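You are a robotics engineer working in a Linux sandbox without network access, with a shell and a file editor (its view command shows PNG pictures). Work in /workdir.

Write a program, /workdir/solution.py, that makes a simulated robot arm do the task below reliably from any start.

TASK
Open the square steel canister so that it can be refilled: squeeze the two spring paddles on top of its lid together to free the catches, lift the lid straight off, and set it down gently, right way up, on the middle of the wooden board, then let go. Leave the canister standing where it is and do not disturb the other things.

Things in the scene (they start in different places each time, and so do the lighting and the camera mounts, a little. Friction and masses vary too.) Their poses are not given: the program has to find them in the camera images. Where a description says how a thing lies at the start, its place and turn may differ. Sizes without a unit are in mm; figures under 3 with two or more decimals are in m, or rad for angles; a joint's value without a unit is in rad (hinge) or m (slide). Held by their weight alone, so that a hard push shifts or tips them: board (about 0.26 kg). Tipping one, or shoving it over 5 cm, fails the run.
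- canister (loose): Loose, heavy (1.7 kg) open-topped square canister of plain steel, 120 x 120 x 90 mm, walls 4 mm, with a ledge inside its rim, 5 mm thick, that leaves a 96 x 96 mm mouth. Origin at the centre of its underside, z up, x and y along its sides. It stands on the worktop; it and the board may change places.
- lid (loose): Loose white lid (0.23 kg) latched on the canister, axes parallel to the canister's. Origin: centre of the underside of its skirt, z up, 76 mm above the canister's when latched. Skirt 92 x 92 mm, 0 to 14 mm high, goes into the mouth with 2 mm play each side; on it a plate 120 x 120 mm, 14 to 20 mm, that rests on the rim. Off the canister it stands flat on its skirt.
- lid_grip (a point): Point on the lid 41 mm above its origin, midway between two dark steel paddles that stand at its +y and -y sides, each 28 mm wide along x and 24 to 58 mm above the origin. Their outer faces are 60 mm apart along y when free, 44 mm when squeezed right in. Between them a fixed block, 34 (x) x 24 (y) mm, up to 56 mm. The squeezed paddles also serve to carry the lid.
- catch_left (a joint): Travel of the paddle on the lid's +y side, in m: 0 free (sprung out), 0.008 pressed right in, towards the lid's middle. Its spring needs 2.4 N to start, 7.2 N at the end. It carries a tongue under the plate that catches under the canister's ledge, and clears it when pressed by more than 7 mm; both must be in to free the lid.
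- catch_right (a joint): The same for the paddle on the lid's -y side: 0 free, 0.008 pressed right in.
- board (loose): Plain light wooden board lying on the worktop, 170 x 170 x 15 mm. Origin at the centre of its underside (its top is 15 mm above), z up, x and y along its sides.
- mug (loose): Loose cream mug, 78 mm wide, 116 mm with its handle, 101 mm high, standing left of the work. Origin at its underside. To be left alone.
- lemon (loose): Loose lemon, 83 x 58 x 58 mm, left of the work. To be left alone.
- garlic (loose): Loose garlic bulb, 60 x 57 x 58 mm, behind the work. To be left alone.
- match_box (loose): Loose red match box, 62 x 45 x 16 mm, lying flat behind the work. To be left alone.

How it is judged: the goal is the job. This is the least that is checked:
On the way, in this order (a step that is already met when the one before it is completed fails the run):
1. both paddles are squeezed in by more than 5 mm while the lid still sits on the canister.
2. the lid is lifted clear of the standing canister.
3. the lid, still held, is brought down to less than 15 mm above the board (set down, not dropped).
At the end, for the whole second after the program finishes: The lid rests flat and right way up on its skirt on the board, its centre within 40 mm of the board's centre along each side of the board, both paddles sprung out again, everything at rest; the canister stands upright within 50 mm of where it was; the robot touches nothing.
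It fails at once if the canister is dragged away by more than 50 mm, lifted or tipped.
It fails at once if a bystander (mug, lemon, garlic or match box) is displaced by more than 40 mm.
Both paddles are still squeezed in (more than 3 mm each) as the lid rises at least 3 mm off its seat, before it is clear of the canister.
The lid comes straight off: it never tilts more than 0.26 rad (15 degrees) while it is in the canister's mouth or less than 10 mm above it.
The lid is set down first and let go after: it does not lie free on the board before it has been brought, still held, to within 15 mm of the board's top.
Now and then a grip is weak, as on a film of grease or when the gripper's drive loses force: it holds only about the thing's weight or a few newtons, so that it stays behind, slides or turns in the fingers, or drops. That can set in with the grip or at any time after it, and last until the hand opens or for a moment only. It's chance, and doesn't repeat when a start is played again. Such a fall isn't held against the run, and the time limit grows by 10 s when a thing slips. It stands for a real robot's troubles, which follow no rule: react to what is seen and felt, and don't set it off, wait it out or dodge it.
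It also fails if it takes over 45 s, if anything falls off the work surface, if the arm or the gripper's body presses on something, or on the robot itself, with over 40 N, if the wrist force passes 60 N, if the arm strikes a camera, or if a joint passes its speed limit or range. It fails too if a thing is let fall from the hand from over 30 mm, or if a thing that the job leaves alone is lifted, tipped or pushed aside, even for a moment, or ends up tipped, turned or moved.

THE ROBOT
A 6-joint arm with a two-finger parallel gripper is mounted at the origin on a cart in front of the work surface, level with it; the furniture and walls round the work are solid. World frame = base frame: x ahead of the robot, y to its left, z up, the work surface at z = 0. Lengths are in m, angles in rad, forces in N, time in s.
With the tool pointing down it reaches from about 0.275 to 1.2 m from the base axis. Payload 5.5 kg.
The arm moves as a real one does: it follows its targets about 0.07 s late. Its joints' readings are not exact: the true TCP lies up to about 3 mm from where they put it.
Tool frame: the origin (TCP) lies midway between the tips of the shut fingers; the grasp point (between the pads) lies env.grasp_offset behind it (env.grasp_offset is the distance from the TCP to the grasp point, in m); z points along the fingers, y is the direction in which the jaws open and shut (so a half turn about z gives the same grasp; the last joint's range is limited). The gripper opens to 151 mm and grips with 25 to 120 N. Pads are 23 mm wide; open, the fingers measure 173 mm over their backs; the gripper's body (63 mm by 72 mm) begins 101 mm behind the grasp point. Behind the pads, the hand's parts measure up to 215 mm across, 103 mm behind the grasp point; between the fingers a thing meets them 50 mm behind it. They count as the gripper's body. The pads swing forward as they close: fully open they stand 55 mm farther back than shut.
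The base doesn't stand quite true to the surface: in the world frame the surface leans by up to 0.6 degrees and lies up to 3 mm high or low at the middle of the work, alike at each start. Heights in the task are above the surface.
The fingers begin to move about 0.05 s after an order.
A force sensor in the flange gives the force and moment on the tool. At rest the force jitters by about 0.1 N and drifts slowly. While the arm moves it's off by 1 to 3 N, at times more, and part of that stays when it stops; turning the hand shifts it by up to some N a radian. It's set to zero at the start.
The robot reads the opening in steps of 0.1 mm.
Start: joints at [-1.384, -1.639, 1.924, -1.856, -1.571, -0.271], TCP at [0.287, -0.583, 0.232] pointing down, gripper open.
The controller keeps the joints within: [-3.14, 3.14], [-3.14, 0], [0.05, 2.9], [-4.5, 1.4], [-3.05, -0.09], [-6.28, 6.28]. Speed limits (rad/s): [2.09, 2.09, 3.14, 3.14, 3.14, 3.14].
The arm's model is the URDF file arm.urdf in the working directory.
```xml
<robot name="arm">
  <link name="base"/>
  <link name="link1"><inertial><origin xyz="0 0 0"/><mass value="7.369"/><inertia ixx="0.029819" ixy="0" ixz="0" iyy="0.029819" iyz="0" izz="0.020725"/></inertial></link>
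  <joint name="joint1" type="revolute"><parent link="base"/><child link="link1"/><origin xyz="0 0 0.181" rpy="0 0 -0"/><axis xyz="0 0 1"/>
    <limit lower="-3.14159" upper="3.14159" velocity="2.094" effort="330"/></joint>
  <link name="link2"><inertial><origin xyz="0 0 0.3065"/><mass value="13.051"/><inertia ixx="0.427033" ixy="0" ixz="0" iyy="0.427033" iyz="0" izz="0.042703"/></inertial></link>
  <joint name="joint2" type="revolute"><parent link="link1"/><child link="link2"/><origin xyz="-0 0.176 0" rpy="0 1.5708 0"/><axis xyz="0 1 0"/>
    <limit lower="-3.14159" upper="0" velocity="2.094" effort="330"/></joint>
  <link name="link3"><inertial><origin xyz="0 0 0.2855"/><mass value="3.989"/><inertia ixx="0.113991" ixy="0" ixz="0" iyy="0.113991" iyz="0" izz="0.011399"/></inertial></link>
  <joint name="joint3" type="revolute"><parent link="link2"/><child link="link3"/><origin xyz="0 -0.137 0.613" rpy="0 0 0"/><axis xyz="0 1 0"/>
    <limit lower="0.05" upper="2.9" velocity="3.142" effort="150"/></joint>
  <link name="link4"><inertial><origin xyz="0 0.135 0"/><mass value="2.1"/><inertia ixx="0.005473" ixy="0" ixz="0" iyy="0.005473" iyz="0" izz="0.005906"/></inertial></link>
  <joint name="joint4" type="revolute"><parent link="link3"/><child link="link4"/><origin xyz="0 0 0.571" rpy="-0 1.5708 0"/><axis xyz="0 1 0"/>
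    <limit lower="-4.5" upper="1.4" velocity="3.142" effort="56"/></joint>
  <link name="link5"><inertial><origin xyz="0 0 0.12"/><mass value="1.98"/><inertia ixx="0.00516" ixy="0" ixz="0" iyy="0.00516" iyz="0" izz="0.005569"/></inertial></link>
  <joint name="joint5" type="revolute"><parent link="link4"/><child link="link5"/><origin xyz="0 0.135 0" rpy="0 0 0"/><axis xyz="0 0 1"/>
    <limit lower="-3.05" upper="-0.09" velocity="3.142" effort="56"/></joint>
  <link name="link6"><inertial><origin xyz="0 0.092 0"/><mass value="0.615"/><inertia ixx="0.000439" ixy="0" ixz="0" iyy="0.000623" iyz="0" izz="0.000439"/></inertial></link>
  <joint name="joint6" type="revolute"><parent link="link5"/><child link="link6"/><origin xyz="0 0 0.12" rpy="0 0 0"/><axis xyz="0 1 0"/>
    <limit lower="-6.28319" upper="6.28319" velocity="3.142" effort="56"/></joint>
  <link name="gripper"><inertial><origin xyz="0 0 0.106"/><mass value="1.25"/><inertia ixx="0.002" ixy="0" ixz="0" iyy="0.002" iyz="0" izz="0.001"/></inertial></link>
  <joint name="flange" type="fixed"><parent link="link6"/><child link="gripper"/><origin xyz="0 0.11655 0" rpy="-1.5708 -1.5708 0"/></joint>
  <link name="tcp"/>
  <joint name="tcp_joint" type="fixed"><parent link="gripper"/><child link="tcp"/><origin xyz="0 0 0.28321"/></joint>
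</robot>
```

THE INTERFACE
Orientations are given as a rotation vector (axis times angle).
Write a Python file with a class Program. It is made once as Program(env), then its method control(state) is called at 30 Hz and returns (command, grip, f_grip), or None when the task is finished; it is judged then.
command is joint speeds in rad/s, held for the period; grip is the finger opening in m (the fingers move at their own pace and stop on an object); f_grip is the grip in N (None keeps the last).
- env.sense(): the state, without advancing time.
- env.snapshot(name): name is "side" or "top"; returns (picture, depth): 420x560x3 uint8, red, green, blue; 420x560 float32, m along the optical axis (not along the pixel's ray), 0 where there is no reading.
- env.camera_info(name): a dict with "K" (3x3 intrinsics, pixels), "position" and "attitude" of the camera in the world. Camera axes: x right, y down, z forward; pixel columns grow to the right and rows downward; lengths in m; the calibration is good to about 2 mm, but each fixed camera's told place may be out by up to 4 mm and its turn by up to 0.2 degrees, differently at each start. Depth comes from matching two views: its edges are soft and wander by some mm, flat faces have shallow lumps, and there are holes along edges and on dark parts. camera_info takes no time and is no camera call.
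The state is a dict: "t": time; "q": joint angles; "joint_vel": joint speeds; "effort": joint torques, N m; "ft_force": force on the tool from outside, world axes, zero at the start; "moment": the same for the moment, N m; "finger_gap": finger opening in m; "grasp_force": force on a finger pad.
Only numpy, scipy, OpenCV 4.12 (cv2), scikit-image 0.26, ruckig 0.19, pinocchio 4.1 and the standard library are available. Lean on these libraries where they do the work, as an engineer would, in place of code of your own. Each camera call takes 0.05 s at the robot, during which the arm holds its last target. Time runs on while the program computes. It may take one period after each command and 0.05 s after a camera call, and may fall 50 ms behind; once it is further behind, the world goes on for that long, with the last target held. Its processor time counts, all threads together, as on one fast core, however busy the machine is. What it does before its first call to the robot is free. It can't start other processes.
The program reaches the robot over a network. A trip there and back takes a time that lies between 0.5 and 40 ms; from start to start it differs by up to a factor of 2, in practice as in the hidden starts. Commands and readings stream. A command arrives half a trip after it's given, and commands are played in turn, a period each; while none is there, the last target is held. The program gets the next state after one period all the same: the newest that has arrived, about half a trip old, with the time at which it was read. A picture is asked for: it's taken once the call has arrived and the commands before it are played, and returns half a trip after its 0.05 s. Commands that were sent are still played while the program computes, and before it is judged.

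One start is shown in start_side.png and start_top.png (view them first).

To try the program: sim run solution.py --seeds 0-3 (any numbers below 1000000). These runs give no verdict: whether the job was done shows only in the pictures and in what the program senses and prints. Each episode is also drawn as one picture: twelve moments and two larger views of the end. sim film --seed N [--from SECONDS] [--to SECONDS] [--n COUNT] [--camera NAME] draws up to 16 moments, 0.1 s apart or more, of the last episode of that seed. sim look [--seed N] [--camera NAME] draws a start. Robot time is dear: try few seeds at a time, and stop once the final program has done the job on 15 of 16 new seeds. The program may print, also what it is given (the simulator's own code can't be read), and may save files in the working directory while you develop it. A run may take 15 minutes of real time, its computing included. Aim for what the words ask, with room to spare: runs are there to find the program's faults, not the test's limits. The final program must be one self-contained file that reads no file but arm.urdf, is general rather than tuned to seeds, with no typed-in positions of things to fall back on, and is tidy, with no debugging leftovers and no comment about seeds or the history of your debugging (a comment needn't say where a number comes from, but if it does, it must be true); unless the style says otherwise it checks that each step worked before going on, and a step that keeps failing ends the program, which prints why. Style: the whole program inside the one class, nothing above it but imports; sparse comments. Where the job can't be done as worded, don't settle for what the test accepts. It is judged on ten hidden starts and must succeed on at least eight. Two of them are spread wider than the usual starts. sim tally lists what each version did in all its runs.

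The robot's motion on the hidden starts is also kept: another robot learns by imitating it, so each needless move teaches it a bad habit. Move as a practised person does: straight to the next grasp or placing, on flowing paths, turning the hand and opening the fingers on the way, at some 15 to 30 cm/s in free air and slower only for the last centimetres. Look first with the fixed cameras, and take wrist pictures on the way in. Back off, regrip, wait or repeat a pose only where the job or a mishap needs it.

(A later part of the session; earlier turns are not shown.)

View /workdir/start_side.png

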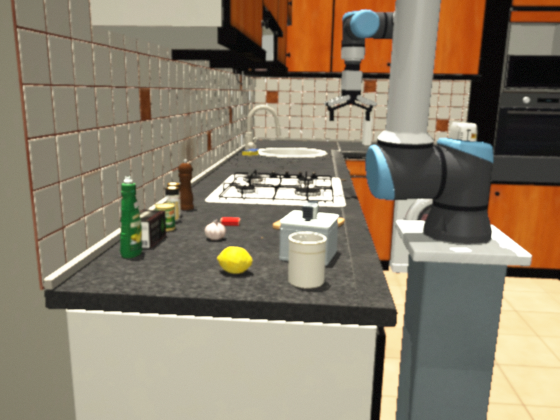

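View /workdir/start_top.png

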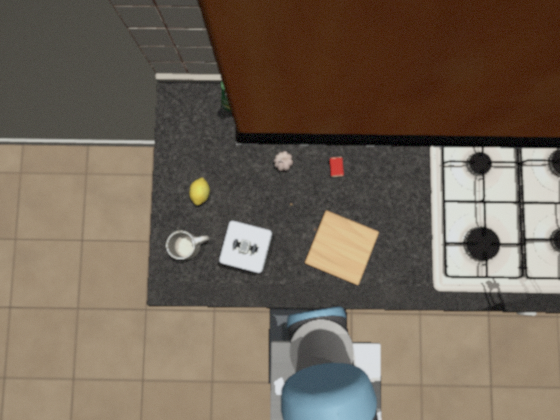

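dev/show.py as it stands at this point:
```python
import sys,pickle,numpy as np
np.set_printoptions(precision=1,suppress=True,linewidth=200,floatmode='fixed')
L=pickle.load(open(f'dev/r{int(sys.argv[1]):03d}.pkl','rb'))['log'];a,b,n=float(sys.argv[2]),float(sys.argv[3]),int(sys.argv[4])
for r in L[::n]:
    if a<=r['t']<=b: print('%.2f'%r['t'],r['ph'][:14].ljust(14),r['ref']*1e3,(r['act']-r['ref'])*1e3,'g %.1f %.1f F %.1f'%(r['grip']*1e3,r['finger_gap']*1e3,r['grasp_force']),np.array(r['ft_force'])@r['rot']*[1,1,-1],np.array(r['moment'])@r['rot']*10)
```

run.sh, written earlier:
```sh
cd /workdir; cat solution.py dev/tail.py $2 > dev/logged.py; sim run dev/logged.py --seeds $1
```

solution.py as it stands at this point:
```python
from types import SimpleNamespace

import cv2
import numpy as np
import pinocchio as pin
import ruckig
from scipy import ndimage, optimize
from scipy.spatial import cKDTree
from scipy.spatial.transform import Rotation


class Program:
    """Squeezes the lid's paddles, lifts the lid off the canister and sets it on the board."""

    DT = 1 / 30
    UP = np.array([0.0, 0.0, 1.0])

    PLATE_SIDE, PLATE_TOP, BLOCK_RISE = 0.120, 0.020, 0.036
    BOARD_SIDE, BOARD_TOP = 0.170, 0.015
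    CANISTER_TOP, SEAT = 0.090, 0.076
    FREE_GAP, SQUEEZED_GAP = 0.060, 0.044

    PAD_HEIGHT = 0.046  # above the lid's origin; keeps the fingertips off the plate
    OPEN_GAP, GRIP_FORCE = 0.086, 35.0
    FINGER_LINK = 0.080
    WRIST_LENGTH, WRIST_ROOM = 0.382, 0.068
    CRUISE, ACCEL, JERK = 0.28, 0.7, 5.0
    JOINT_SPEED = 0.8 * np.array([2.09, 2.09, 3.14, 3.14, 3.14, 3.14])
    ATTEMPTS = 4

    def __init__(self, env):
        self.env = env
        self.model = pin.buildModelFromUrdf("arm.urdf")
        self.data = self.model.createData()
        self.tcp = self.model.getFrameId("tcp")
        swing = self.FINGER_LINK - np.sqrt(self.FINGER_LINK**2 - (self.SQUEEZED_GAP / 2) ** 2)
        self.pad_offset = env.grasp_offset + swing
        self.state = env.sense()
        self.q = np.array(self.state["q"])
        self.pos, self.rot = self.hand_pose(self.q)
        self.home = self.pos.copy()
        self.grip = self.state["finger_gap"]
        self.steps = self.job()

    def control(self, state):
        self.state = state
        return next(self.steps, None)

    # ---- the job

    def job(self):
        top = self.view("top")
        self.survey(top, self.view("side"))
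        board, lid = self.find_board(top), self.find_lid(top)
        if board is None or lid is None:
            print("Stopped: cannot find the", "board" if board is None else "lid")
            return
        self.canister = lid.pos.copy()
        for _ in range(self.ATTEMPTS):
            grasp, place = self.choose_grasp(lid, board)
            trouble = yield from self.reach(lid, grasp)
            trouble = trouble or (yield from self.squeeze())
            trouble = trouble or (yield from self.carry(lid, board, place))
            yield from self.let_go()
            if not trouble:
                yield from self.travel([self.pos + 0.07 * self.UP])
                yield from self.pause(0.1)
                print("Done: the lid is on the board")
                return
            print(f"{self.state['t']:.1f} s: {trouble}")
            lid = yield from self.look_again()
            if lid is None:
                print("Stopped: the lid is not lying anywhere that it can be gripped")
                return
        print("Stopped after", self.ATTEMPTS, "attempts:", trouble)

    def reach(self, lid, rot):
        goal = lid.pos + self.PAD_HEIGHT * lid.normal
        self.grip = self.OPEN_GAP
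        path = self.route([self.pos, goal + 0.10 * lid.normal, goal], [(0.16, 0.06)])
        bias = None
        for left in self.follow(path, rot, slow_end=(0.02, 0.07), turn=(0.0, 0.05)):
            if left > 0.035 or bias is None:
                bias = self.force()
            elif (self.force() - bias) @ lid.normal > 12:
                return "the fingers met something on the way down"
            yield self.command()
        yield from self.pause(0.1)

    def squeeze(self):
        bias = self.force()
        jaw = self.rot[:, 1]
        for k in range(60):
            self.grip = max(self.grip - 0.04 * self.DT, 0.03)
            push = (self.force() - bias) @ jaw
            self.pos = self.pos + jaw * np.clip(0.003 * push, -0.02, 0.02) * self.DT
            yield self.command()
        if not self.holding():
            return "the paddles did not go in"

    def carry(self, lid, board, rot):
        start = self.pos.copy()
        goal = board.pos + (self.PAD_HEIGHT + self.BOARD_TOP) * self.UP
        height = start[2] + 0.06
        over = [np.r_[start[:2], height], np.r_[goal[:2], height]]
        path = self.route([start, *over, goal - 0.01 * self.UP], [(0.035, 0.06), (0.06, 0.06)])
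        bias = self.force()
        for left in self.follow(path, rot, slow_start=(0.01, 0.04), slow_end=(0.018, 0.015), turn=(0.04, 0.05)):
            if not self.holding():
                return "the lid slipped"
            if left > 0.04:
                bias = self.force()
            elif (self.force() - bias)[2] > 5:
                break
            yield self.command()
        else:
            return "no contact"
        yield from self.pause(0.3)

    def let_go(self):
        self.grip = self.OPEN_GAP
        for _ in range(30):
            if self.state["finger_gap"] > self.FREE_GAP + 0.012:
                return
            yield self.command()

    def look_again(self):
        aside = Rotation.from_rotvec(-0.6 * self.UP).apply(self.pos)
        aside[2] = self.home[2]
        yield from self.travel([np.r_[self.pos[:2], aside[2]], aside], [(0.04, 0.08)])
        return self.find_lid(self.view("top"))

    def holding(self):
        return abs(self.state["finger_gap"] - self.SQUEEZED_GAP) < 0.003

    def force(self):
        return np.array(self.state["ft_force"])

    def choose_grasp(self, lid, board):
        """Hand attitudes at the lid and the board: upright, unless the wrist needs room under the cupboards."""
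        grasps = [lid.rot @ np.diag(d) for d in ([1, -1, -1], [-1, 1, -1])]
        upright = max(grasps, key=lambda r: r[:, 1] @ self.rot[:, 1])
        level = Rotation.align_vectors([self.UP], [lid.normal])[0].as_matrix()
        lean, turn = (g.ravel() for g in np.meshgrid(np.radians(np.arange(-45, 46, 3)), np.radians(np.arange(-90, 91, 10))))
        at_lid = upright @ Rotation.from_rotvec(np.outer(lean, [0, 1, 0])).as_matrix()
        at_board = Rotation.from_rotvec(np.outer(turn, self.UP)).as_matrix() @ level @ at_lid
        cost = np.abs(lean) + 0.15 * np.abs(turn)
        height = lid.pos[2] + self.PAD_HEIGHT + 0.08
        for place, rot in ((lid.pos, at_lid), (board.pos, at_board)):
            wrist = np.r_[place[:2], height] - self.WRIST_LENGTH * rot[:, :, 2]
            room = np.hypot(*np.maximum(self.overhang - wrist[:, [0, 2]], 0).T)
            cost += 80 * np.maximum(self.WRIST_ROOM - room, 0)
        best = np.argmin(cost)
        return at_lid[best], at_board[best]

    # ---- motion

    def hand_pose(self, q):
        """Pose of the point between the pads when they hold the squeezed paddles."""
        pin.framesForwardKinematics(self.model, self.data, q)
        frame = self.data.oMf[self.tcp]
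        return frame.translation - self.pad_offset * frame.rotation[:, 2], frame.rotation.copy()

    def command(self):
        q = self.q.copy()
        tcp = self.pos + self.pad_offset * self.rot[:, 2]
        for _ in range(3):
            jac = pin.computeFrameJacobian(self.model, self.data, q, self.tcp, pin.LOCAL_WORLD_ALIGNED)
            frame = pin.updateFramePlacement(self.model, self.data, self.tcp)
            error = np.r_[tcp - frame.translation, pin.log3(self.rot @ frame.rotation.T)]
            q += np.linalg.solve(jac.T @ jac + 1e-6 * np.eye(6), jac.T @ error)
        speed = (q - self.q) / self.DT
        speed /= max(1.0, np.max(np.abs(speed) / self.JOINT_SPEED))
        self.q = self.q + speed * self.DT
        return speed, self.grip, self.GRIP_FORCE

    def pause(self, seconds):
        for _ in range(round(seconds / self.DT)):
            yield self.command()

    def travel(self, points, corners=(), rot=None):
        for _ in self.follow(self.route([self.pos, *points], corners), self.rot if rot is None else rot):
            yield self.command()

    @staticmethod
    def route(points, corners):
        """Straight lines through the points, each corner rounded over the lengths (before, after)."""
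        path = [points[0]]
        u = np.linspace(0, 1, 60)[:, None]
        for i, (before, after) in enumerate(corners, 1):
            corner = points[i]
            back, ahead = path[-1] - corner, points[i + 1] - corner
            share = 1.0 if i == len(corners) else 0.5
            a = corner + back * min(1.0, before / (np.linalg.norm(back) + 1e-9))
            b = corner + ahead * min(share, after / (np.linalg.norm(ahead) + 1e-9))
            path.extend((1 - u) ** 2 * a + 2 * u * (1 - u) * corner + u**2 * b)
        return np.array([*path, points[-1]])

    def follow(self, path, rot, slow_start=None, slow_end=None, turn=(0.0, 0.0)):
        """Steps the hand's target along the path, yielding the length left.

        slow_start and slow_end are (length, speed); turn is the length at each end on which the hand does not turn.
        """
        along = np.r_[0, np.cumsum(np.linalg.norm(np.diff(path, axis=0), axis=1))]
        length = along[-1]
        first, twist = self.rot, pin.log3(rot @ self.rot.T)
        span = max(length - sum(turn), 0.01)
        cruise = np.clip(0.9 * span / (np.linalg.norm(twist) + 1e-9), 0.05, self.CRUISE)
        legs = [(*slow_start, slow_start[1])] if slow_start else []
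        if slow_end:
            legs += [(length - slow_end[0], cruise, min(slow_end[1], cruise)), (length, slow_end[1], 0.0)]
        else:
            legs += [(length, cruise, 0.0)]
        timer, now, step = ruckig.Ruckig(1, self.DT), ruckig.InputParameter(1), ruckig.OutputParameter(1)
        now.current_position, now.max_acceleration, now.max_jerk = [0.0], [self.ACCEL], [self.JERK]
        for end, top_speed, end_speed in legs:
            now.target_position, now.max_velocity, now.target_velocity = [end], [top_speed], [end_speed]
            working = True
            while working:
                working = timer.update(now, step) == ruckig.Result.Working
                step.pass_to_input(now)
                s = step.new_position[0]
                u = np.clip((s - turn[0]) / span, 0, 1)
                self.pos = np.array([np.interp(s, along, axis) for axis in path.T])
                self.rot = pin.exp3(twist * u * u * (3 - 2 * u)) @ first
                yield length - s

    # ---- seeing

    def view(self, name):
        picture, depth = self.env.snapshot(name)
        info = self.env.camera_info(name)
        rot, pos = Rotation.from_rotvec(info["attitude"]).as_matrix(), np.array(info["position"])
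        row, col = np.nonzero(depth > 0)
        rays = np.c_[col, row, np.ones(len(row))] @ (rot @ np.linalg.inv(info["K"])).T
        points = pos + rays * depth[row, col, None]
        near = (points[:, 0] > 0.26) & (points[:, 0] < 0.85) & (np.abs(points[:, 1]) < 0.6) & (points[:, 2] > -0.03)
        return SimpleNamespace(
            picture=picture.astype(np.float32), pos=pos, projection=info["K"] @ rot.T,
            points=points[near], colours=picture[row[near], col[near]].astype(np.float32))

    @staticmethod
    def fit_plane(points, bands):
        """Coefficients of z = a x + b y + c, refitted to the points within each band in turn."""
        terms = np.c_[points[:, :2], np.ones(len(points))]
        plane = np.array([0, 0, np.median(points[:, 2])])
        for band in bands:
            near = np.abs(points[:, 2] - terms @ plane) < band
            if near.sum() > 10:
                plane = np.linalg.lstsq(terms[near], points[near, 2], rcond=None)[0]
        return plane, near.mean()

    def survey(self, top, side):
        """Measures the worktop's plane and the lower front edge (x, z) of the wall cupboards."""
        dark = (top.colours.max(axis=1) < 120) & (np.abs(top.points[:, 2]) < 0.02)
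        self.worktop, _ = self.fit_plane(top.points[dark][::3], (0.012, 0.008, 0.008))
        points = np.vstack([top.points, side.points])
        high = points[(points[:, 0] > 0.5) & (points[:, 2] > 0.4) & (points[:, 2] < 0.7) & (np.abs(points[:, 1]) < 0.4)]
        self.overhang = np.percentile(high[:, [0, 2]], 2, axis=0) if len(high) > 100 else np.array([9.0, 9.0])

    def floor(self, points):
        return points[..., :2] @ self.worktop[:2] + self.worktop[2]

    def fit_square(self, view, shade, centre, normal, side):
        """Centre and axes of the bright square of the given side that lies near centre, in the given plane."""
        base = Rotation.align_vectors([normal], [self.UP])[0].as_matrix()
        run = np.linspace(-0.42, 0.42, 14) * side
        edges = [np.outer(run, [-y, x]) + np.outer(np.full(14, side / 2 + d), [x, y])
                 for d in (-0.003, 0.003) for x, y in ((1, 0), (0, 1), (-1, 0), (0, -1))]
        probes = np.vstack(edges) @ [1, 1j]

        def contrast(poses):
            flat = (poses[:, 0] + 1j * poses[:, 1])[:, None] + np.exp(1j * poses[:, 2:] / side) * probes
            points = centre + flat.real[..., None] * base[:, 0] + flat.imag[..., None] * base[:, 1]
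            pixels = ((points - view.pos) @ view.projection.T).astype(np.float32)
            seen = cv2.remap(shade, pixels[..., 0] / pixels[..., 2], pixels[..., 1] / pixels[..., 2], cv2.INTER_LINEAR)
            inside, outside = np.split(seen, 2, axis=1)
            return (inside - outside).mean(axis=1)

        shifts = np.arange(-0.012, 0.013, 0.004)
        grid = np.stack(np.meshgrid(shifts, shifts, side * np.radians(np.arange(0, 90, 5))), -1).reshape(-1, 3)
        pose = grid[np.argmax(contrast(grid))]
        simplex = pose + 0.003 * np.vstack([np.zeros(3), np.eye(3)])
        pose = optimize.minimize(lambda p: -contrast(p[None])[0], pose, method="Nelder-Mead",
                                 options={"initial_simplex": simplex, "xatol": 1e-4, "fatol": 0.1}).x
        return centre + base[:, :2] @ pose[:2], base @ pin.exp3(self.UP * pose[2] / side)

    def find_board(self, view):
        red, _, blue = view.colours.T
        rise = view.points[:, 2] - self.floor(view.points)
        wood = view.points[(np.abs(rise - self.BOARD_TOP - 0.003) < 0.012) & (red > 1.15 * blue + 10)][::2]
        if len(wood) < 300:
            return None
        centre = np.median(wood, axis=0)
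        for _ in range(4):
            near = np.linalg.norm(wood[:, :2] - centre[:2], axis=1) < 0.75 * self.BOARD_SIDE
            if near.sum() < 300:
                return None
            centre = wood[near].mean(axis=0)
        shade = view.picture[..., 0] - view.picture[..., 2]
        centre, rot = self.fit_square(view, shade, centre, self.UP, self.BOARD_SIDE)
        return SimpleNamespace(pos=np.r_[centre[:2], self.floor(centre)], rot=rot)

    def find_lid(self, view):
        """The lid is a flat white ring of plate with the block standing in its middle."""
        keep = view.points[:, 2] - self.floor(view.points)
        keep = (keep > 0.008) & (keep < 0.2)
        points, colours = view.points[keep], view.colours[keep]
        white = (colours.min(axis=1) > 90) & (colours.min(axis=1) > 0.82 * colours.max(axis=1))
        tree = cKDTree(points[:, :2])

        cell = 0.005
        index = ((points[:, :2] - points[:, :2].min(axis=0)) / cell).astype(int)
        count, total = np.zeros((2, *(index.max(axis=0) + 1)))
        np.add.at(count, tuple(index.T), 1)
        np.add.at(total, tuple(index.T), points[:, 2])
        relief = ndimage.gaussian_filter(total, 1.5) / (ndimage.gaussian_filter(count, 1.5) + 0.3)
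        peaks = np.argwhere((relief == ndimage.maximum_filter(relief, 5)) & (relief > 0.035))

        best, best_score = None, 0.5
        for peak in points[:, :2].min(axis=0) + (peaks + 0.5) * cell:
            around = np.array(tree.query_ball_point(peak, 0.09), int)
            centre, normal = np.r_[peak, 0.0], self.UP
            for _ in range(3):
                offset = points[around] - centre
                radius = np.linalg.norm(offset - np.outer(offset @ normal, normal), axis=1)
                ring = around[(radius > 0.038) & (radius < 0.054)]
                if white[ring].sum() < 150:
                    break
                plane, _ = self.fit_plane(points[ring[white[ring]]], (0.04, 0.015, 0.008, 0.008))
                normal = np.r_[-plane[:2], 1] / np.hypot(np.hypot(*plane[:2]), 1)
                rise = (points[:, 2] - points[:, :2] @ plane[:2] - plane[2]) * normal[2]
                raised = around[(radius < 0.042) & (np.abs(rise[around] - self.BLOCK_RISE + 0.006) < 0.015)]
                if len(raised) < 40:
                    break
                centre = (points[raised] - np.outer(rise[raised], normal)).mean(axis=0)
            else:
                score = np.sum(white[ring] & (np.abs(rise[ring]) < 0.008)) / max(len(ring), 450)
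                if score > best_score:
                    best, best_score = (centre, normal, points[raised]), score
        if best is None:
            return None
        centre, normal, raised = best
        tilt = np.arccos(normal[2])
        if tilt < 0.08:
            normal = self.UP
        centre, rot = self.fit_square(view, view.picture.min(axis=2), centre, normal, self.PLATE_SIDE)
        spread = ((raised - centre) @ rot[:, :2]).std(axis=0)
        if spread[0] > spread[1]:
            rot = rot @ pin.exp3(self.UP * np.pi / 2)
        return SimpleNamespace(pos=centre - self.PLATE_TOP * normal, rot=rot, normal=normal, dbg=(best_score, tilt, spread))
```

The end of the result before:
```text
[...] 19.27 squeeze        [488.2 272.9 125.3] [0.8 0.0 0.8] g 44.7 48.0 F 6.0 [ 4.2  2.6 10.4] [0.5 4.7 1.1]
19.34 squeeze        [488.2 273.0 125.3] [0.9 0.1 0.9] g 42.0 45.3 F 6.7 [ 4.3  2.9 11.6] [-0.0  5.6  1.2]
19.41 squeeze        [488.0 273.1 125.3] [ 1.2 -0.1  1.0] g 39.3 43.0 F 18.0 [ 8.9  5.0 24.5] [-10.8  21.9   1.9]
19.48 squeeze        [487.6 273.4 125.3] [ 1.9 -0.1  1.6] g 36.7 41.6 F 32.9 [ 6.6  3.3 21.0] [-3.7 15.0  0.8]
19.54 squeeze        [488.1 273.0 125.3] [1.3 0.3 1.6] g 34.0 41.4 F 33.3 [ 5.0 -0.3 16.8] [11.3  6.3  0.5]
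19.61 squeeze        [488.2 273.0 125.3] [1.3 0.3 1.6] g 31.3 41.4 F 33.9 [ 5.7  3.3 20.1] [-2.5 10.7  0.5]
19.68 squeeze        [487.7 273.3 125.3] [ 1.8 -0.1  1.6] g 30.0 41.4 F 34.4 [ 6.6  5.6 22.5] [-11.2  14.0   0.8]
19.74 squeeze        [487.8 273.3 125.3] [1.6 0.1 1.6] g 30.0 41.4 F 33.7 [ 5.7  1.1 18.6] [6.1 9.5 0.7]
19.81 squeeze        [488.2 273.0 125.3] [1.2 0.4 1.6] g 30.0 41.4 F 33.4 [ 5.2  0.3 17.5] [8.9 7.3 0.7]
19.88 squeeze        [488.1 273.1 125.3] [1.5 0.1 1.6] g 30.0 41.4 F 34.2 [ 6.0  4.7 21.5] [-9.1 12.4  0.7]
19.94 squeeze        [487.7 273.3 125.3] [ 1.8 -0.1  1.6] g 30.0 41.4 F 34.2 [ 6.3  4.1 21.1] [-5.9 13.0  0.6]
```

```bash
cd /workdir; python3 - <<'E'
s=open('solution.py').read()
a=s.index('    # ---- seeing')
head='''from types import SimpleNamespace

import cv2
import numpy as np
import pinocchio as pin
from scipy import ndimage, optimize
from scipy.spatial import cKDTree
from scipy.spatial.transform import Rotation


class Program:
    """Squeezes the lid's paddles, lifts the lid off the canister and sets it on the board."""

    DT = 1 / 30
    UP = np.array([0.0, 0.0, 1.0])

    PLATE_SIDE, PLATE_TOP, BLOCK_RISE = 0.120, 0.020, 0.036
    BOARD_SIDE, BOARD_TOP, CANISTER_TOP = 0.170, 0.015, 0.090
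    FREE_GAP, SQUEEZED_GAP = 0.060, 0.044

    PAD_HEIGHT = 0.047  # above the lid's origin; keeps the fingertips off the plate
    OPEN_GAP, SHUT_GAP, GRIP_FORCE = 0.086, 0.030, 30.0
    FINGER_LINK = 0.080
    WRIST_LENGTH, WRIST_ROOM = 0.382, 0.068
    TRAVEL_HEIGHT = 0.20
    CRUISE, ACCEL, CORNER_ACCEL, TURN_RATE, CREEP = 0.28, 0.6, 0.9, 0.9, 0.012
    JOINT_SPEED = 0.8 * np.array([2.09, 2.09, 3.14, 3.14, 3.14, 3.14])
    ATTEMPTS = 4

    def __init__(self, env):
        self.env = env
        self.model = pin.buildModelFromUrdf("arm.urdf")
        self.data = self.model.createData()
        self.tcp = self.model.getFrameId("tcp")
        self.state = env.sense()
        self.q = np.array(self.state["q"])
        self.grip = self.state["finger_gap"]
        self.pos, self.rot = self.hand_pose(self.q)
        self.home = self.pos.copy()
        self.steps = self.job()

    def control(self, state):
        self.state = state
        return next(self.steps, None)

    # ---- the job: each step yields commands and returns what went wrong, or None

    def job(self):
        top = self.view("top")
        self.survey(top, self.view("side"))
        board, lid = self.find_board(top), self.find_lid(top)
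        if board is None or lid is None:
            print("Stopped: cannot find the", "board" if board is None else "lid")
            return
        self.canister = lid.pos.copy()
        for attempt in range(self.ATTEMPTS):
            if attempt:
                lid = yield from self.look_again()
            if lid is None:
                print("Stopped: the lid is not lying right way up anywhere in sight")
                return
            at_lid, at_board = self.choose_grasp(lid, board)
            trouble = yield from self.reach(lid, at_lid)
            trouble = trouble or (yield from self.squeeze())
            trouble = trouble or (yield from self.carry(board, at_board))
            yield from self.let_go()
            trouble = trouble or (yield from self.withdraw(board))
            if not trouble:
                print("Done: the lid is on the board")
                return
            print(f"At {self.state['t']:.1f} s {trouble}")
        print(f"Stopped after {self.ATTEMPTS} attempts: {trouble}")

    def reach(self, lid, rot):
        goal = lid.pos + self.PAD_HEIGHT * lid.normal
        above = goal + 0.09 * lid.normal
        before = 0.16
        if above[2] < self.TRAVEL_HEIGHT - 0.02:
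            above[2], before = self.TRAVEL_HEIGHT, 0.06
        self.grip = self.OPEN_GAP
        path = self.route([self.pos, above, goal], [(before, above[2] - goal[2] - 0.035)])
        bias = self.force()
        for _, left in self.follow(path, rot, steady=(0.0, 0.05), ending=[(0.012, 0.05)]):
            if left > 0.035:
                bias = self.force()
            elif (self.force() - bias) @ lid.normal > 10:
                self.pos = self.measured()
                return "the fingers met something on the way down"
            yield self.command()
        yield from self.pause(0.07)

    def squeeze(self):
        """Closes on the paddles, giving way sideways so that both go in alike and the canister stays put."""
        jaw = self.rot[:, 1]
        for retry in range(3):
            if retry:
                print(f"At {self.state['t']:.1f} s the paddles did not go in")
                yield from self.let_go()
                yield from self.pause(0.1)
            self.bias, firm, shut = self.force(), 0, 0
            while shut < 12:
                gap = self.state["finger_gap"]
                if gap > self.OPEN_GAP - 0.006:
                    self.bias += 0.5 * (self.force() - self.bias)
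                push = (self.force() - self.bias) @ jaw
                if gap > self.SQUEEZED_GAP + 0.002 and self.grip > self.SQUEEZED_GAP - 0.002:
                    self.pos = self.pos + jaw * np.clip(0.005 * push, -0.025, 0.025) * self.DT
                pace = 0.03 if abs(push) > 2 and self.grip > self.SQUEEZED_GAP else 0.06
                self.grip = max(self.grip - pace * self.DT, self.SHUT_GAP)
                shut += self.grip == self.SHUT_GAP
                firm = firm + 1 if self.squeezed() and self.state["grasp_force"] > 0.6 * self.GRIP_FORCE else 0
                if firm == 3:
                    self.grip = self.SHUT_GAP
                    return None
                if self.empty():
                    return "the fingers closed on nothing"
                yield self.command()
        return "the paddles would not go in"

    def carry(self, board, rot):
        start = self.pos.copy()
        goal = board.pos + (self.BOARD_TOP + self.PAD_HEIGHT) * self.UP
        line = np.linspace(start, goal, 20)
        passes_canister = np.linalg.norm((line - self.canister)[:, :2], axis=1).min() < 0.18
        clear = self.CANISTER_TOP if passes_canister else self.BOARD_TOP
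        height = max(board.pos[2] + clear + self.PAD_HEIGHT + 0.05, start[2] + 0.05)
        corners = [(min(height - start[2] - 0.035, 0.03), 0.06), (0.09, height - goal[2] - 0.035)]
        path = self.route([start, np.r_[start[:2], height], np.r_[goal[:2], height], goal], corners)
        recent = []
        for done, left in self.follow(path, rot, steady=(0.04, 0.035), opening=[(0.005, 0.03)],
                                      ending=[(0.026, 0.035), (0.004, self.CREEP)], stop=False):
            if self.empty():
                return "the lid slipped out of the fingers"
            lift = self.force()[2]
            if done < 0.04 and (lift < self.bias[2] - 10 or (done < 0.008 and not self.squeezed())):
                self.pos = self.measured()
                yield from self.travel([start])
                return "the lid did not come free"
            if left > 0.035:
                recent.append(lift)
            elif lift > np.median(recent[-12:]) + 5:
                self.pos = self.measured()
                break
            else:
                recent.append(lift)
            yield self.command()
        return (yield from self.touch_down(np.median(recent[-12:]), goal[2] - 0.015))

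    def touch_down(self, hanging, lowest):
        """Creeps down until the board takes the lid's weight."""
        felt = 0
        while felt < 2:
            if self.empty():
                return "the lid slipped out of the fingers"
            if self.pos[2] < lowest:
                return "the board was not felt"
            felt = felt + 1 if self.force()[2] > hanging + 3 else 0
            if not felt:
                self.pos = self.pos - self.CREEP * self.DT * self.UP
            yield self.command()
        self.pos = 0.3 * self.pos + 0.7 * self.measured()

    def let_go(self):
        self.grip = max(self.state["finger_gap"], self.SQUEEZED_GAP - 0.002)
        for _ in range(45):
            pace = 0.07 if self.grip < self.FREE_GAP else 0.16
            self.grip = min(self.grip + pace * self.DT, self.OPEN_GAP)
            if self.grip == self.OPEN_GAP and self.state["finger_gap"] > self.FREE_GAP + 0.008:
                return
            yield self.command()

    def withdraw(self, board):
        yield from self.travel([self.pos + 0.06 * self.UP])
        yield from self.pause(0.1)
        if not self.board_covered(board):
            return "the lid is not seen on the board"

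    def look_again(self):
        """Moves the arm out of the top camera's way, farther if need be, and finds the lid."""
        for distance in (0.28, 0.4):
            above = np.r_[self.pos[:2], max(self.pos[2], self.TRAVEL_HEIGHT)]
            away = np.r_[self.home[:2], above[2]] - above
            aside = above + away * min(1.0, distance / (np.linalg.norm(away) + 1e-9))
            yield from self.travel([above, aside], [(0.03, 0.08)])
            lid = self.find_lid(self.view("top"))
            if lid is not None:
                return lid

    def choose_grasp(self, lid, board):
        """Hand attitudes at the lid and at the board: upright, unless the wrist needs room before the cupboards."""
        grasps = [lid.rot @ np.diag(d) for d in ([1, -1, -1], [-1, 1, -1])]
        upright = max(grasps, key=lambda r: r[:, 1] @ self.rot[:, 1])
        level = Rotation.align_vectors([self.UP], [lid.normal])[0].as_matrix()
        lean, turn = np.radians(np.mgrid[-36:37:3, -90:91:10]).reshape(2, -1)
        at_lid = upright @ Rotation.from_rotvec(np.outer(lean, [0, 1, 0])).as_matrix()
        at_board = Rotation.from_rotvec(np.outer(turn, self.UP)).as_matrix() @ level @ at_lid
        cost = np.abs(lean) + 0.15 * np.abs(turn)
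        for place, rot in ((lid.pos, at_lid), (board.pos, at_board)):
            wrist = np.r_[place[:2], self.TRAVEL_HEIGHT] - self.WRIST_LENGTH * rot[:, :, 2]
            short = self.overhang - wrist[:, [0, 2]]
            room = np.hypot(*np.maximum(short, 0).T) + np.minimum(short.max(axis=1), 0)
            cost += 80 * np.maximum(self.WRIST_ROOM - room, 0)
        best = np.argmin(cost)
        return at_lid[best], at_board[best]

    # ---- feeling

    def force(self):
        return np.array(self.state["ft_force"])

    def squeezed(self):
        return not self.empty() and self.state["finger_gap"] < self.SQUEEZED_GAP + 0.001

    def empty(self):
        return self.state["finger_gap"] < self.SHUT_GAP + 0.005

    def measured(self):
        return self.hand_pose(np.array(self.state["q"]))[0]

    # ---- moving: self.pos and self.rot are the target pose of the point between the pads

    def pad_offset(self):
        """Distance from the TCP back to the pads, which swing forward while they press the paddles in."""
        half = np.clip(self.grip, self.SQUEEZED_GAP - 0.003, self.FREE_GAP) / 2
        return self.env.grasp_offset + self.FINGER_LINK - np.sqrt(self.FINGER_LINK**2 - half**2)

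    def hand_pose(self, q):
        pin.framesForwardKinematics(self.model, self.data, q)
        frame = self.data.oMf[self.tcp]
        return frame.translation - self.pad_offset() * frame.rotation[:, 2], frame.rotation.copy()

    def command(self):
        q = self.q.copy()
        tcp = self.pos + self.pad_offset() * self.rot[:, 2]
        for _ in range(3):
            jac = pin.computeFrameJacobian(self.model, self.data, q, self.tcp, pin.LOCAL_WORLD_ALIGNED)
            frame = pin.updateFramePlacement(self.model, self.data, self.tcp)
            error = np.r_[tcp - frame.translation, pin.log3(self.rot @ frame.rotation.T)]
            q += np.linalg.solve(jac.T @ jac + 1e-6 * np.eye(6), jac.T @ error)
        speed = (q - self.q) / self.DT
        speed /= max(1.0, np.max(np.abs(speed) / self.JOINT_SPEED))
        self.q = self.q + speed * self.DT
        return speed, self.grip, self.GRIP_FORCE

    def pause(self, seconds):
        for _ in range(round(seconds / self.DT)):
            yield self.command()

    def travel(self, points, corners=()):
        for _ in self.follow(self.route([self.pos, *points], corners), self.rot):
            yield self.command()

    @staticmethod
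    def route(points, corners):
        """Straight lines through the points, each corner rounded over the lengths (before, after)."""
        path = [points[0]]
        u = np.linspace(0, 1, 200)[:, None]
        for i, (before, after) in enumerate(corners, 1):
            corner = points[i]
            back, ahead = path[-1] - corner, points[i + 1] - corner
            share = 1.0 if i == len(corners) else 0.5
            a = corner + back * min(1.0, before / (np.linalg.norm(back) + 1e-9))
            b = corner + ahead * min(share, after / (np.linalg.norm(ahead) + 1e-9))
            path.extend((1 - u) ** 2 * a + 2 * u * (1 - u) * corner + u**2 * b)
        return np.array([*path, points[-1]])

    def follow(self, path, rot, steady=(0.0, 0.0), opening=(), ending=(), stop=True):
        """Steps the target along the path while turning it to rot, yielding the lengths done and left.

        steady is the length at each end without turning; opening and ending list (length, speed limit).
        """
        knots = np.r_[0, np.cumsum(np.linalg.norm(np.diff(path, axis=0), axis=1))]
        length = knots[-1]
        if length < 1e-4:
            return
        s, ds = np.linspace(0, length, int(length / 0.001) + 5, retstep=True)
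        points = np.stack([np.interp(s, knots, axis) for axis in path.T], axis=1)
        bend = np.linalg.norm(np.gradient(np.gradient(points, ds, axis=0), ds, axis=0), axis=1)
        first, twist = self.rot, pin.log3(rot @ self.rot.T)
        span = max(length - sum(steady), 0.01)

        limit = np.minimum(self.CRUISE, np.sqrt(self.CORNER_ACCEL / (bend + 1e-9)))
        zones = [(s <= reach, speed) for reach, speed in opening] + [(s >= length - reach, speed) for reach, speed in ending]
        zones.append(((s > steady[0]) & (s < steady[0] + span), self.TURN_RATE * span / (np.linalg.norm(twist) + 1e-9)))
        for zone, speed in zones:
            limit[zone] = np.minimum(limit[zone], speed)
        limit[0], limit[-1] = 0.0, 0.0 if stop else limit[-1]
        gain = 2 * self.ACCEL * s
        speed = np.sqrt(np.minimum(np.minimum.accumulate(limit**2 - gain) + gain,
                                   np.minimum.accumulate((limit**2 + gain)[::-1])[::-1] - gain).clip(0))
        times = np.r_[0, np.cumsum(2 * ds / (speed[1:] + speed[:-1]))]
        ticks = np.arange(-self.DT, times[-1] + (3 * self.DT if stop else 0), self.DT)
        for done in ndimage.uniform_filter1d(np.interp(ticks, times, s), 5, mode="nearest"):
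            u = np.clip((done - steady[0]) / span, 0, 1)
            self.pos = np.array([np.interp(done, s, axis) for axis in points.T])
            self.rot = pin.exp3(twist * u * u * (3 - 2 * u)) @ first
            yield done, length - done

'''
tail=s[a:].replace(', dbg=(best_score, tilt, spread))',')')
tail=tail.replace('''    def find_lid(self, view):''','''    def board_covered(self, board):
        """False if the cameras see bare board where the lid should stand."""
        points = np.vstack([self.view(name).points for name in ("top", "side")])
        rise = points[np.linalg.norm((points - board.pos)[:, :2], axis=1) < 0.05, 2] - board.pos[2] - self.BOARD_TOP
        bare, plate = (np.sum(np.abs(rise - level) < 0.007) for level in (0.0, self.PLATE_TOP))
        print('cover', bare, plate)
        return bare < max(plate, 60)

    def find_lid(self, view):''')
open('solution.py','w').write(head+tail)
E
sh dev/run.sh 1-1; python3 dev/show.py 1 4 20 2
```

```text
seed 1: ran (11.55 s, 0.07 s of it while the program computed)
  peaks (forces smoothed over 0.04 s; joint_speed as a share of its limit): {'wrist_N': 15.21, 'joint_speed': 0.38}
  printed:
    board [ 0.4849 -0.0881  0.0044]
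    lid (array([0.4899, 0.2732, 0.0789]), array([0., 0., 1.]), array([-0.81,  0.59,  0.  ]))
    cover 0 394
    Done: the lid is on the board
    log 1
seed 1 drawn, picture: /workdir/pics/film_10_1.png
1 run
4.04 reach          [489.9 273.2 133.4] [-0.3 -0.0  5.2] g 86.0 86.0 F 0.0 [ 2.2  3.9 -0.6] [-0.1  0.2  0.5]
4.11 reach          [489.9 273.2 130.1] [-0.2 -0.0  4.6] g 86.0 86.0 F 0.0 [ 1.9  3.0 -0.4] [-0.0  0.1  0.5]
4.17 reach          [489.9 273.2 127.5] [-0.1 -0.0  4.0] g 86.0 86.0 F 0.0 [2.5 3.2 0.3] [-0.1  0.1  0.4]
4.24 reach          [489.9 273.2 126.2] [-0.1 -0.0  2.4] g 86.0 86.0 F 0.0 [ 2.5  3.2 -0.3] [0.0 0.0 0.4]
4.31 reach          [489.9 273.2 125.9] [-0.1 -0.0  0.7] g 86.0 86.0 F 0.0 [ 2.5  3.2 -0.4] [-0.1  0.3  0.4]
4.38 reach/pause    [489.9 273.2 125.9] [-0.1 -0.0 -0.0] g 86.0 86.0 F 0.0 [ 2.5  3.7 -0.1] [-0.2  0.1  0.4]
4.44 squeeze        [490.0 273.2 125.9] [-0.1 -0.0 -0.1] g 82.0 86.0 F 0.0 [2.8 3.7 0.1] [-0.1  0.1  0.4]
4.51 squeeze        [490.0 273.2 125.9] [-0.0  0.0 -0.0] g 78.0 82.9 F 0.0 [ 2.8  3.7 -0.2] [0.1 0.1 0.5]
4.58 squeeze        [490.0 273.1 125.9] [-0.0  0.0 -0.0] g 74.0 78.9 F 0.0 [ 2.6  3.5 -0.1] [-0.0  0.1  0.5]
4.64 squeeze        [490.0 273.1 125.9] [-0.0  0.0 -0.0] g 70.0 74.9 F 0.0 [ 2.8  3.7 -0.0] [-0.1  0.1  0.4]
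4.71 squeeze        [490.1 273.1 125.9] [-0.0  0.0 -0.0] g 66.0 70.9 F 0.0 [ 3.0  3.5 -0.1] [0.0 0.1 0.5]
4.78 squeeze        [490.1 273.1 125.9] [-0.0  0.0 -0.0] g 62.0 66.8 F 0.0 [2.7 3.8 0.1] [-0.0  0.0  0.5]
4.84 squeeze        [490.5 272.8 125.9] [-0.3  0.3 -0.1] g 59.0 62.9 F 0.7 [3.0 1.3 1.2] [7.3 0.9 0.4]
4.91 squeeze        [491.2 272.3 125.9] [-0.6  0.6 -0.3] g 57.0 59.4 F 1.4 [3.4 0.9 2.3] [11.3  2.0  0.8]
4.97 squeeze        [491.4 272.2 125.9] [-0.2  0.3 -0.6] g 53.0 57.5 F 3.1 [3.9 3.4 4.7] [-0.7  3.3  0.8]
5.04 squeeze        [491.3 272.2 125.9] [ 0.2  0.0 -0.8] g 49.0 54.0 F 4.2 [3.5 4.2 6.5] [-2.6  3.6  0.6]
5.11 squeeze        [491.1 272.3 125.9] [ 0.4 -0.1 -0.7] g 45.0 50.1 F 5.3 [2.9 4.1 6.8] [-2.9  1.3  0.4]
5.17 squeeze        [491.1 272.4 125.9] [ 0.4  0.0 -0.5] g 41.0 46.0 F 6.5 [2.6 4.2 6.6] [-2.5  0.0  0.5]
5.24 squeeze        [491.1 272.4 125.9] [0.4 0.1 0.1] g 37.0 42.4 F 22.6 [ 5.2  6.2 16.3] [-11.6  12.4   0.6]
5.31 carry          [491.1 272.4 126.0] [0.6 0.1 0.4] g 30.0 41.5 F 30.1 [1.3 2.6 3.9] [ 2.8 -3.7  0.4]
5.38 carry          [491.1 272.4 126.6] [ 0.5  0.1 -0.1] g 30.0 41.5 F 30.1 [1.5 2.7 3.2] [ 2.7 -3.7  0.4]
5.44 carry          [491.1 272.4 128.0] [ 0.3  0.1 -1.4] g 30.0 41.4 F 30.7 [ 2.2  3.0 -1.1] [ 0.7 -1.0  0.5]
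5.51 carry          [491.1 272.4 130.0] [-0.1 -0.1 -2.8] g 30.0 41.3 F 31.0 [ 2.6  1.6 -3.6] [7.3 0.4 1.1]
5.58 carry          [491.1 272.4 132.9] [-0.2 -0.1 -4.1] g 30.0 41.3 F 31.0 [ 2.5  1.5 -3.6] [6.6 0.2 1.0]
5.64 carry          [491.1 272.4 137.6] [-0.2 -0.2 -6.4] g 30.0 41.3 F 31.0 [ 2.5  1.5 -4.4] [ 7.7 -0.1  1.0]
5.71 carry          [491.1 272.4 145.0] [-0.2 -0.2 -9.9] g 30.0 41.3 F 31.0 [ 2.9  1.1 -5.5] [10.0 -0.2  1.1]
5.78 carry          [491.1 272.4 154.7] [ -0.3  -0.2 -13.5] g 30.0 41.3 F 31.1 [ 2.6  1.8 -4.4] [5.6 0.3 0.6]
5.84 carry          [491.0 272.1 165.1] [ -0.5   0.1 -15.4] g 30.0 41.3 F 31.2 [ 2.5  3.2 -4.0] [-0.1  0.1  0.4]
5.91 carry          [491.0 268.7 174.4] [ -0.3   3.4 -14.5] g 30.0 41.3 F 31.2 [ 1.3  4.9 -3.7] [-1.1 -1.7  0.5]
5.97 carry          [490.9 261.2 181.7] [  0.0   9.1 -11.8] g 30.0 41.3 F 31.2 [ 1.9  5.5 -2.7] [-2.6 -3.4  0.5]
6.04 carry          [490.7 249.7 187.0] [ 0.2 15.0 -8.6] g 30.0 41.3 F 31.2 [ 0.9  4.0 -1.6] [-2.6 -3.7  0.4]
6.11 carry          [490.4 234.8 190.1] [ 0.4 20.3 -5.4] g 30.0 41.3 F 31.2 [ 0.2  5.5 -2.3] [-2.4 -3.3  0.4]
6.17 carry          [490.1 217.5 191.4] [ 0.5 24.3 -2.6] g 30.0 41.3 F 31.2 [ 1.3  4.7 -1.8] [-2.0 -2.5  0.4]
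6.24 carry          [489.8 199.0 191.4] [ 0.5 26.5 -0.5] g 30.0 41.3 F 31.2 [ 1.1  4.7 -1.3] [-1.3 -1.4  0.4]
6.31 carry          [489.5 180.3 191.4] [ 0.4 27.1 -0.1] g 30.0 41.3 F 31.2 [ 2.1  3.4 -3.1] [-0.3 -0.4  0.4]
6.38 carry          [489.2 161.7 191.4] [ 0.3 27.1 -0.1] g 30.0 41.3 F 31.2 [ 2.5  4.7 -3.2] [-0.1  0.0  0.4]
6.44 carry          [488.8 143.0 191.4] [ 0.3 27.1 -0.2] g 30.0 41.3 F 31.2 [ 1.5  3.2 -2.8] [-0.1  0.1  0.3]
6.51 carry          [488.5 124.3 191.4] [ 0.3 27.1 -0.2] g 30.0 41.3 F 31.2 [ 2.5  2.9 -3.0] [-0.1  0.2  0.4]
6.58 carry          [488.2 105.7 191.4] [ 0.3 27.1 -0.2] g 30.0 41.3 F 31.2 [ 2.4  4.5 -2.4] [-0.2  0.0  0.5]
6.64 carry          [487.9  87.0 191.4] [ 0.3 27.1 -0.2] g 30.0 41.3 F 31.2 [ 2.6  3.6 -2.8] [-0.1  0.1  0.5]
6.71 carry          [487.6  68.4 191.4] [ 0.3 27.1 -0.2] g 30.0 41.3 F 31.2 [ 4.5  3.8 -1.6] [-0.1  0.0  0.5]
6.78 carry          [487.2  49.7 191.4] [ 0.3 27.1 -0.2] g 30.0 41.3 F 31.2 [ 2.2  4.3 -3.4] [-0.1  0.1  0.6]
6.84 carry          [486.9  31.0 191.4] [ 0.3 27.2 -0.2] g 30.0 41.3 F 31.2 [ 1.7  4.1 -4.7] [-0.1 -0.0  0.5]
6.91 carry          [486.6  12.4 191.4] [ 0.3 27.2 -0.2] g 30.0 41.3 F 31.2 [ 3.0  4.1 -3.6] [-0.1  0.1  0.4]
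6.97 carry          [486.3  -6.3 191.2] [ 0.3 27.2 -0.0] g 30.0 41.3 F 31.2 [ 2.3  4.5 -2.6] [-0.1  0.2  0.4]
7.04 carry          [486.0 -24.8 189.1] [ 0.4 27.0  2.0] g 30.0 41.3 F 31.2 [ 1.7  3.4 -3.0] [-0.4  0.3  0.5]
7.11 carry          [485.7 -42.2 184.0] [ 0.5 25.8  6.0] g 30.0 41.3 F 31.2 [ 1.8  4.7 -1.2] [0.0 0.8 0.5]
7.17 carry          [485.4 -57.3 175.9] [ 0.6 22.9 10.5] g 30.0 41.3 F 31.2 [ 3.3  4.0 -1.6] [0.6 1.9 0.5]
7.24 carry          [485.2 -69.4 164.8] [ 0.5 18.7 15.0] g 30.0 41.3 F 31.2 [ 4.3  2.7 -2.2] [1.3 2.8 0.4]
7.31 carry          [485.1 -78.3 151.0] [ 0.5 14.1 19.0] g 30.0 41.3 F 31.2 [ 4.7  2.9 -0.7] [1.4 3.0 0.5]
7.38 carry          [485.0 -83.9 136.0] [ 0.4  9.3 21.4] g 30.0 41.3 F 31.2 [ 4.6  2.6 -1.3] [1.7 3.2 0.4]
7.44 carry          [484.9 -86.7 122.3] [ 0.2  5.1 20.5] g 30.0 41.3 F 31.2 [ 3.7  3.1 -2.1] [1.7 2.9 0.5]
7.51 carry          [484.9 -87.8 110.9] [-0.1  2.3 17.3] g 30.0 41.3 F 31.2 [ 4.4  2.3 -2.8] [1.2 2.1 0.3]
7.58 carry          [484.9 -88.1 102.2] [-0.4  0.8 13.4] g 30.0 41.3 F 31.1 [ 3.4  3.1 -3.6] [0.5 1.2 0.5]
7.64 carry          [484.9 -88.1  96.1] [-0.5  0.3  9.4] g 30.0 41.3 F 31.1 [ 3.3  3.0 -3.6] [0.3 0.7 0.4]
7.71 carry          [484.9 -88.1  92.3] [-0.5  0.2  6.0] g 30.0 41.3 F 31.2 [ 2.4  2.9 -3.4] [0.2 0.2 0.4]
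7.78 carry          [484.9 -88.1  89.7] [-0.5  0.3  3.7] g 30.0 41.3 F 31.2 [ 2.6  3.1 -2.7] [-0.3  0.1  0.4]
7.84 carry          [484.9 -88.1  87.4] [-0.4  0.2  3.1] g 30.0 41.3 F 31.2 [ 2.4  3.9 -2.6] [-0.2  0.1  0.4]
7.91 carry          [484.9 -88.1  85.0] [-0.3  0.2  3.0] g 30.0 41.3 F 31.2 [ 2.9  3.1 -2.6] [-0.1  0.2  0.4]
7.97 carry          [484.9 -88.1  82.7] [-0.2  0.1  3.1] g 30.0 41.3 F 31.2 [ 2.5  2.6 -2.1] [-0.0  0.1  0.2]
8.04 carry          [484.9 -88.1  80.4] [-0.2  0.1  3.1] g 30.0 41.3 F 31.2 [ 3.0  3.3 -2.4] [-0.2  0.2  0.4]
8.11 carry          [484.9 -88.1  78.0] [-0.2  0.1  3.2] g 30.0 41.3 F 31.2 [ 2.5  3.2 -2.3] [-0.2  0.2  0.3]
8.18 carry          [484.9 -88.1  75.7] [-0.2  0.1  3.2] g 30.0 41.3 F 31.2 [ 2.4  3.2 -2.1] [-0.2  0.2  0.4]
8.24 carry          [484.9 -88.1  73.4] [-0.2  0.1  3.1] g 30.0 41.3 F 31.2 [ 2.5  3.8 -2.7] [-0.1  0.1  0.5]
8.31 carry          [484.9 -88.1  71.4] [-0.2  0.1  2.8] g 30.0 41.3 F 31.2 [ 2.8  3.7 -2.3] [-0.1  0.2  0.4]
8.38 carry          [484.9 -88.1  70.1] [-0.3  0.2  2.0] g 30.0 41.3 F 31.2 [ 3.0  3.4 -2.1] [-0.1  0.2  0.4]
8.44 carry          [484.9 -88.1  69.2] [-0.3  0.2  1.2] g 30.0 41.3 F 31.2 [ 2.7  3.7 -3.1] [-0.1  0.1  0.4]
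8.51 carry          [484.9 -88.1  68.4] [-0.3  0.2  0.9] g 30.0 41.3 F 31.2 [ 2.8  3.3 -2.5] [-0.2  0.2  0.3]
8.57 carry          [484.9 -88.1  67.6] [-0.3  0.2  0.9] g 30.0 41.3 F 31.2 [ 2.8  3.3 -2.6] [-0.1  0.1  0.4]
8.64 carry          [484.9 -88.1  67.0] [-0.2  0.1  0.7] g 30.0 41.3 F 31.2 [ 2.8  3.7 -2.4] [-0.1  0.2  0.5]
8.71 carry/touch_do [484.9 -88.1  66.2] [-0.3  0.1  0.8] g 30.0 41.3 F 31.2 [ 3.0  3.4 -2.6] [-0.3  0.3  0.4]
8.78 carry/touch_do [484.9 -88.1  65.4] [-0.2  0.1  0.9] g 30.0 41.3 F 31.2 [ 2.6  3.5 -2.7] [-0.1  0.1  0.4]
8.84 carry/touch_do [484.9 -88.1  65.4] [ 0.2 -0.1  0.6] g 30.0 41.3 F 34.6 [ 3.1  7.4 16.2] [-18.4   1.9   0.5]
8.91 let_go         [485.2 -88.2  65.9] [ 0.2 -0.1  1.0] g 46.7 41.3 F 34.5 [ 3.3  7.8 15.1] [-18.8   2.1   0.6]
8.97 let_go         [485.2 -88.2  65.9] [ 0.1 -0.1  1.2] g 51.3 45.6 F 6.5 [ 2.9  4.1 -2.4] [-0.7  0.3  0.5]
9.04 let_go         [485.2 -88.2  65.9] [-0.1  0.1  1.1] g 56.0 50.3 F 5.1 [ 2.8  3.4 -2.7] [-0.4  0.2  0.4]
9.11 let_go         [485.2 -88.2  65.9] [-0.2  0.1  1.0] g 60.7 54.9 F 3.8 [ 3.1  3.0 -2.0] [-0.1  0.3  0.4]
9.18 let_go         [485.2 -88.2  65.9] [-0.2  0.1  0.2] g 71.3 59.6 F 2.4 [ 2.8  2.9 -2.3] [-0.2  0.2  0.4]
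9.24 let_go         [485.2 -88.2  65.9] [-0.1  0.1 -0.1] g 82.0 67.1 F 0.0 [2.6 3.3 0.6] [-0.1  0.2  0.3]
9.31 withdraw/trave [485.2 -88.2  66.2] [-0.0  0.0 -0.4] g 86.0 77.7 F 0.0 [2.5 3.3 0.6] [-0.1  0.2  0.4]
9.38 withdraw/trave [485.2 -88.2  67.9] [-0.0  0.0 -1.9] g 86.0 85.7 F 0.0 [3.2 3.1 0.3] [-0.2  0.3  0.4]
9.44 withdraw/trave [485.2 -88.2  71.9] [-0.1  0.1 -4.8] g 86.0 86.0 F 0.0 [ 2.8  3.3 -0.4] [0.0 0.1 0.4]
9.51 withdraw/trave [485.2 -88.2  78.5] [-0.2  0.1 -8.7] g 86.0 86.0 F 0.0 [ 2.7  3.2 -1.1] [-0.0  0.0  0.4]
9.57 withdraw/trave [485.2 -88.2  87.8] [ -0.3   0.2 -12.6] g 86.0 86.0 F 0.0 [ 1.7  3.6 -0.7] [-0.0  0.1  0.4]
9.64 withdraw/trave [485.2 -88.2  98.7] [ -0.3   0.2 -15.4] g 86.0 86.0 F 0.0 [ 3.1  3.2 -1.6] [-0.1  0.1  0.4]
9.71 withdraw/trave [485.2 -88.2 109.0] [ -0.2   0.1 -15.5] g 86.0 86.0 F 0.0 [ 2.1  3.5 -0.0] [-0.1  0.1  0.5]
9.78 withdraw/trave [485.2 -88.2 116.9] [ -0.0   0.0 -12.7] g 86.0 86.0 F 0.0 [3.5 3.7 0.9] [-0.1  0.2  0.5]
9.84 withdraw/trave [485.2 -88.2 122.2] [ 0.2 -0.1 -8.7] g 86.0 86.0 F 0.0 [2.8 3.0 1.3] [-0.1  0.1  0.5]
9.91 withdraw/trave [485.2 -88.2 124.9] [ 0.3 -0.2 -4.7] g 86.0 86.0 F 0.0 [2.9 3.7 0.7] [-0.1  0.2  0.5]
9.97 withdraw/trave [485.2 -88.2 125.7] [ 0.3 -0.2 -1.7] g 86.0 86.0 F 0.0 [2.8 3.4 0.0] [-0.1  0.0  0.4]
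10.04 withdraw/pause [485.2 -88.2 125.9] [ 0.2 -0.1 -0.2] g 86.0 86.0 F 0.0 [2.7 2.7 0.3] [-0.1  0.1  0.4]
10.11 withdraw/pause [485.2 -88.2 125.9] [ 0.2 -0.1  0.2] g 86.0 86.0 F 0.0 [2.8 3.3 0.2] [-0.1  0.0  0.3]
```

View /workdir/pics/film_10_1.png

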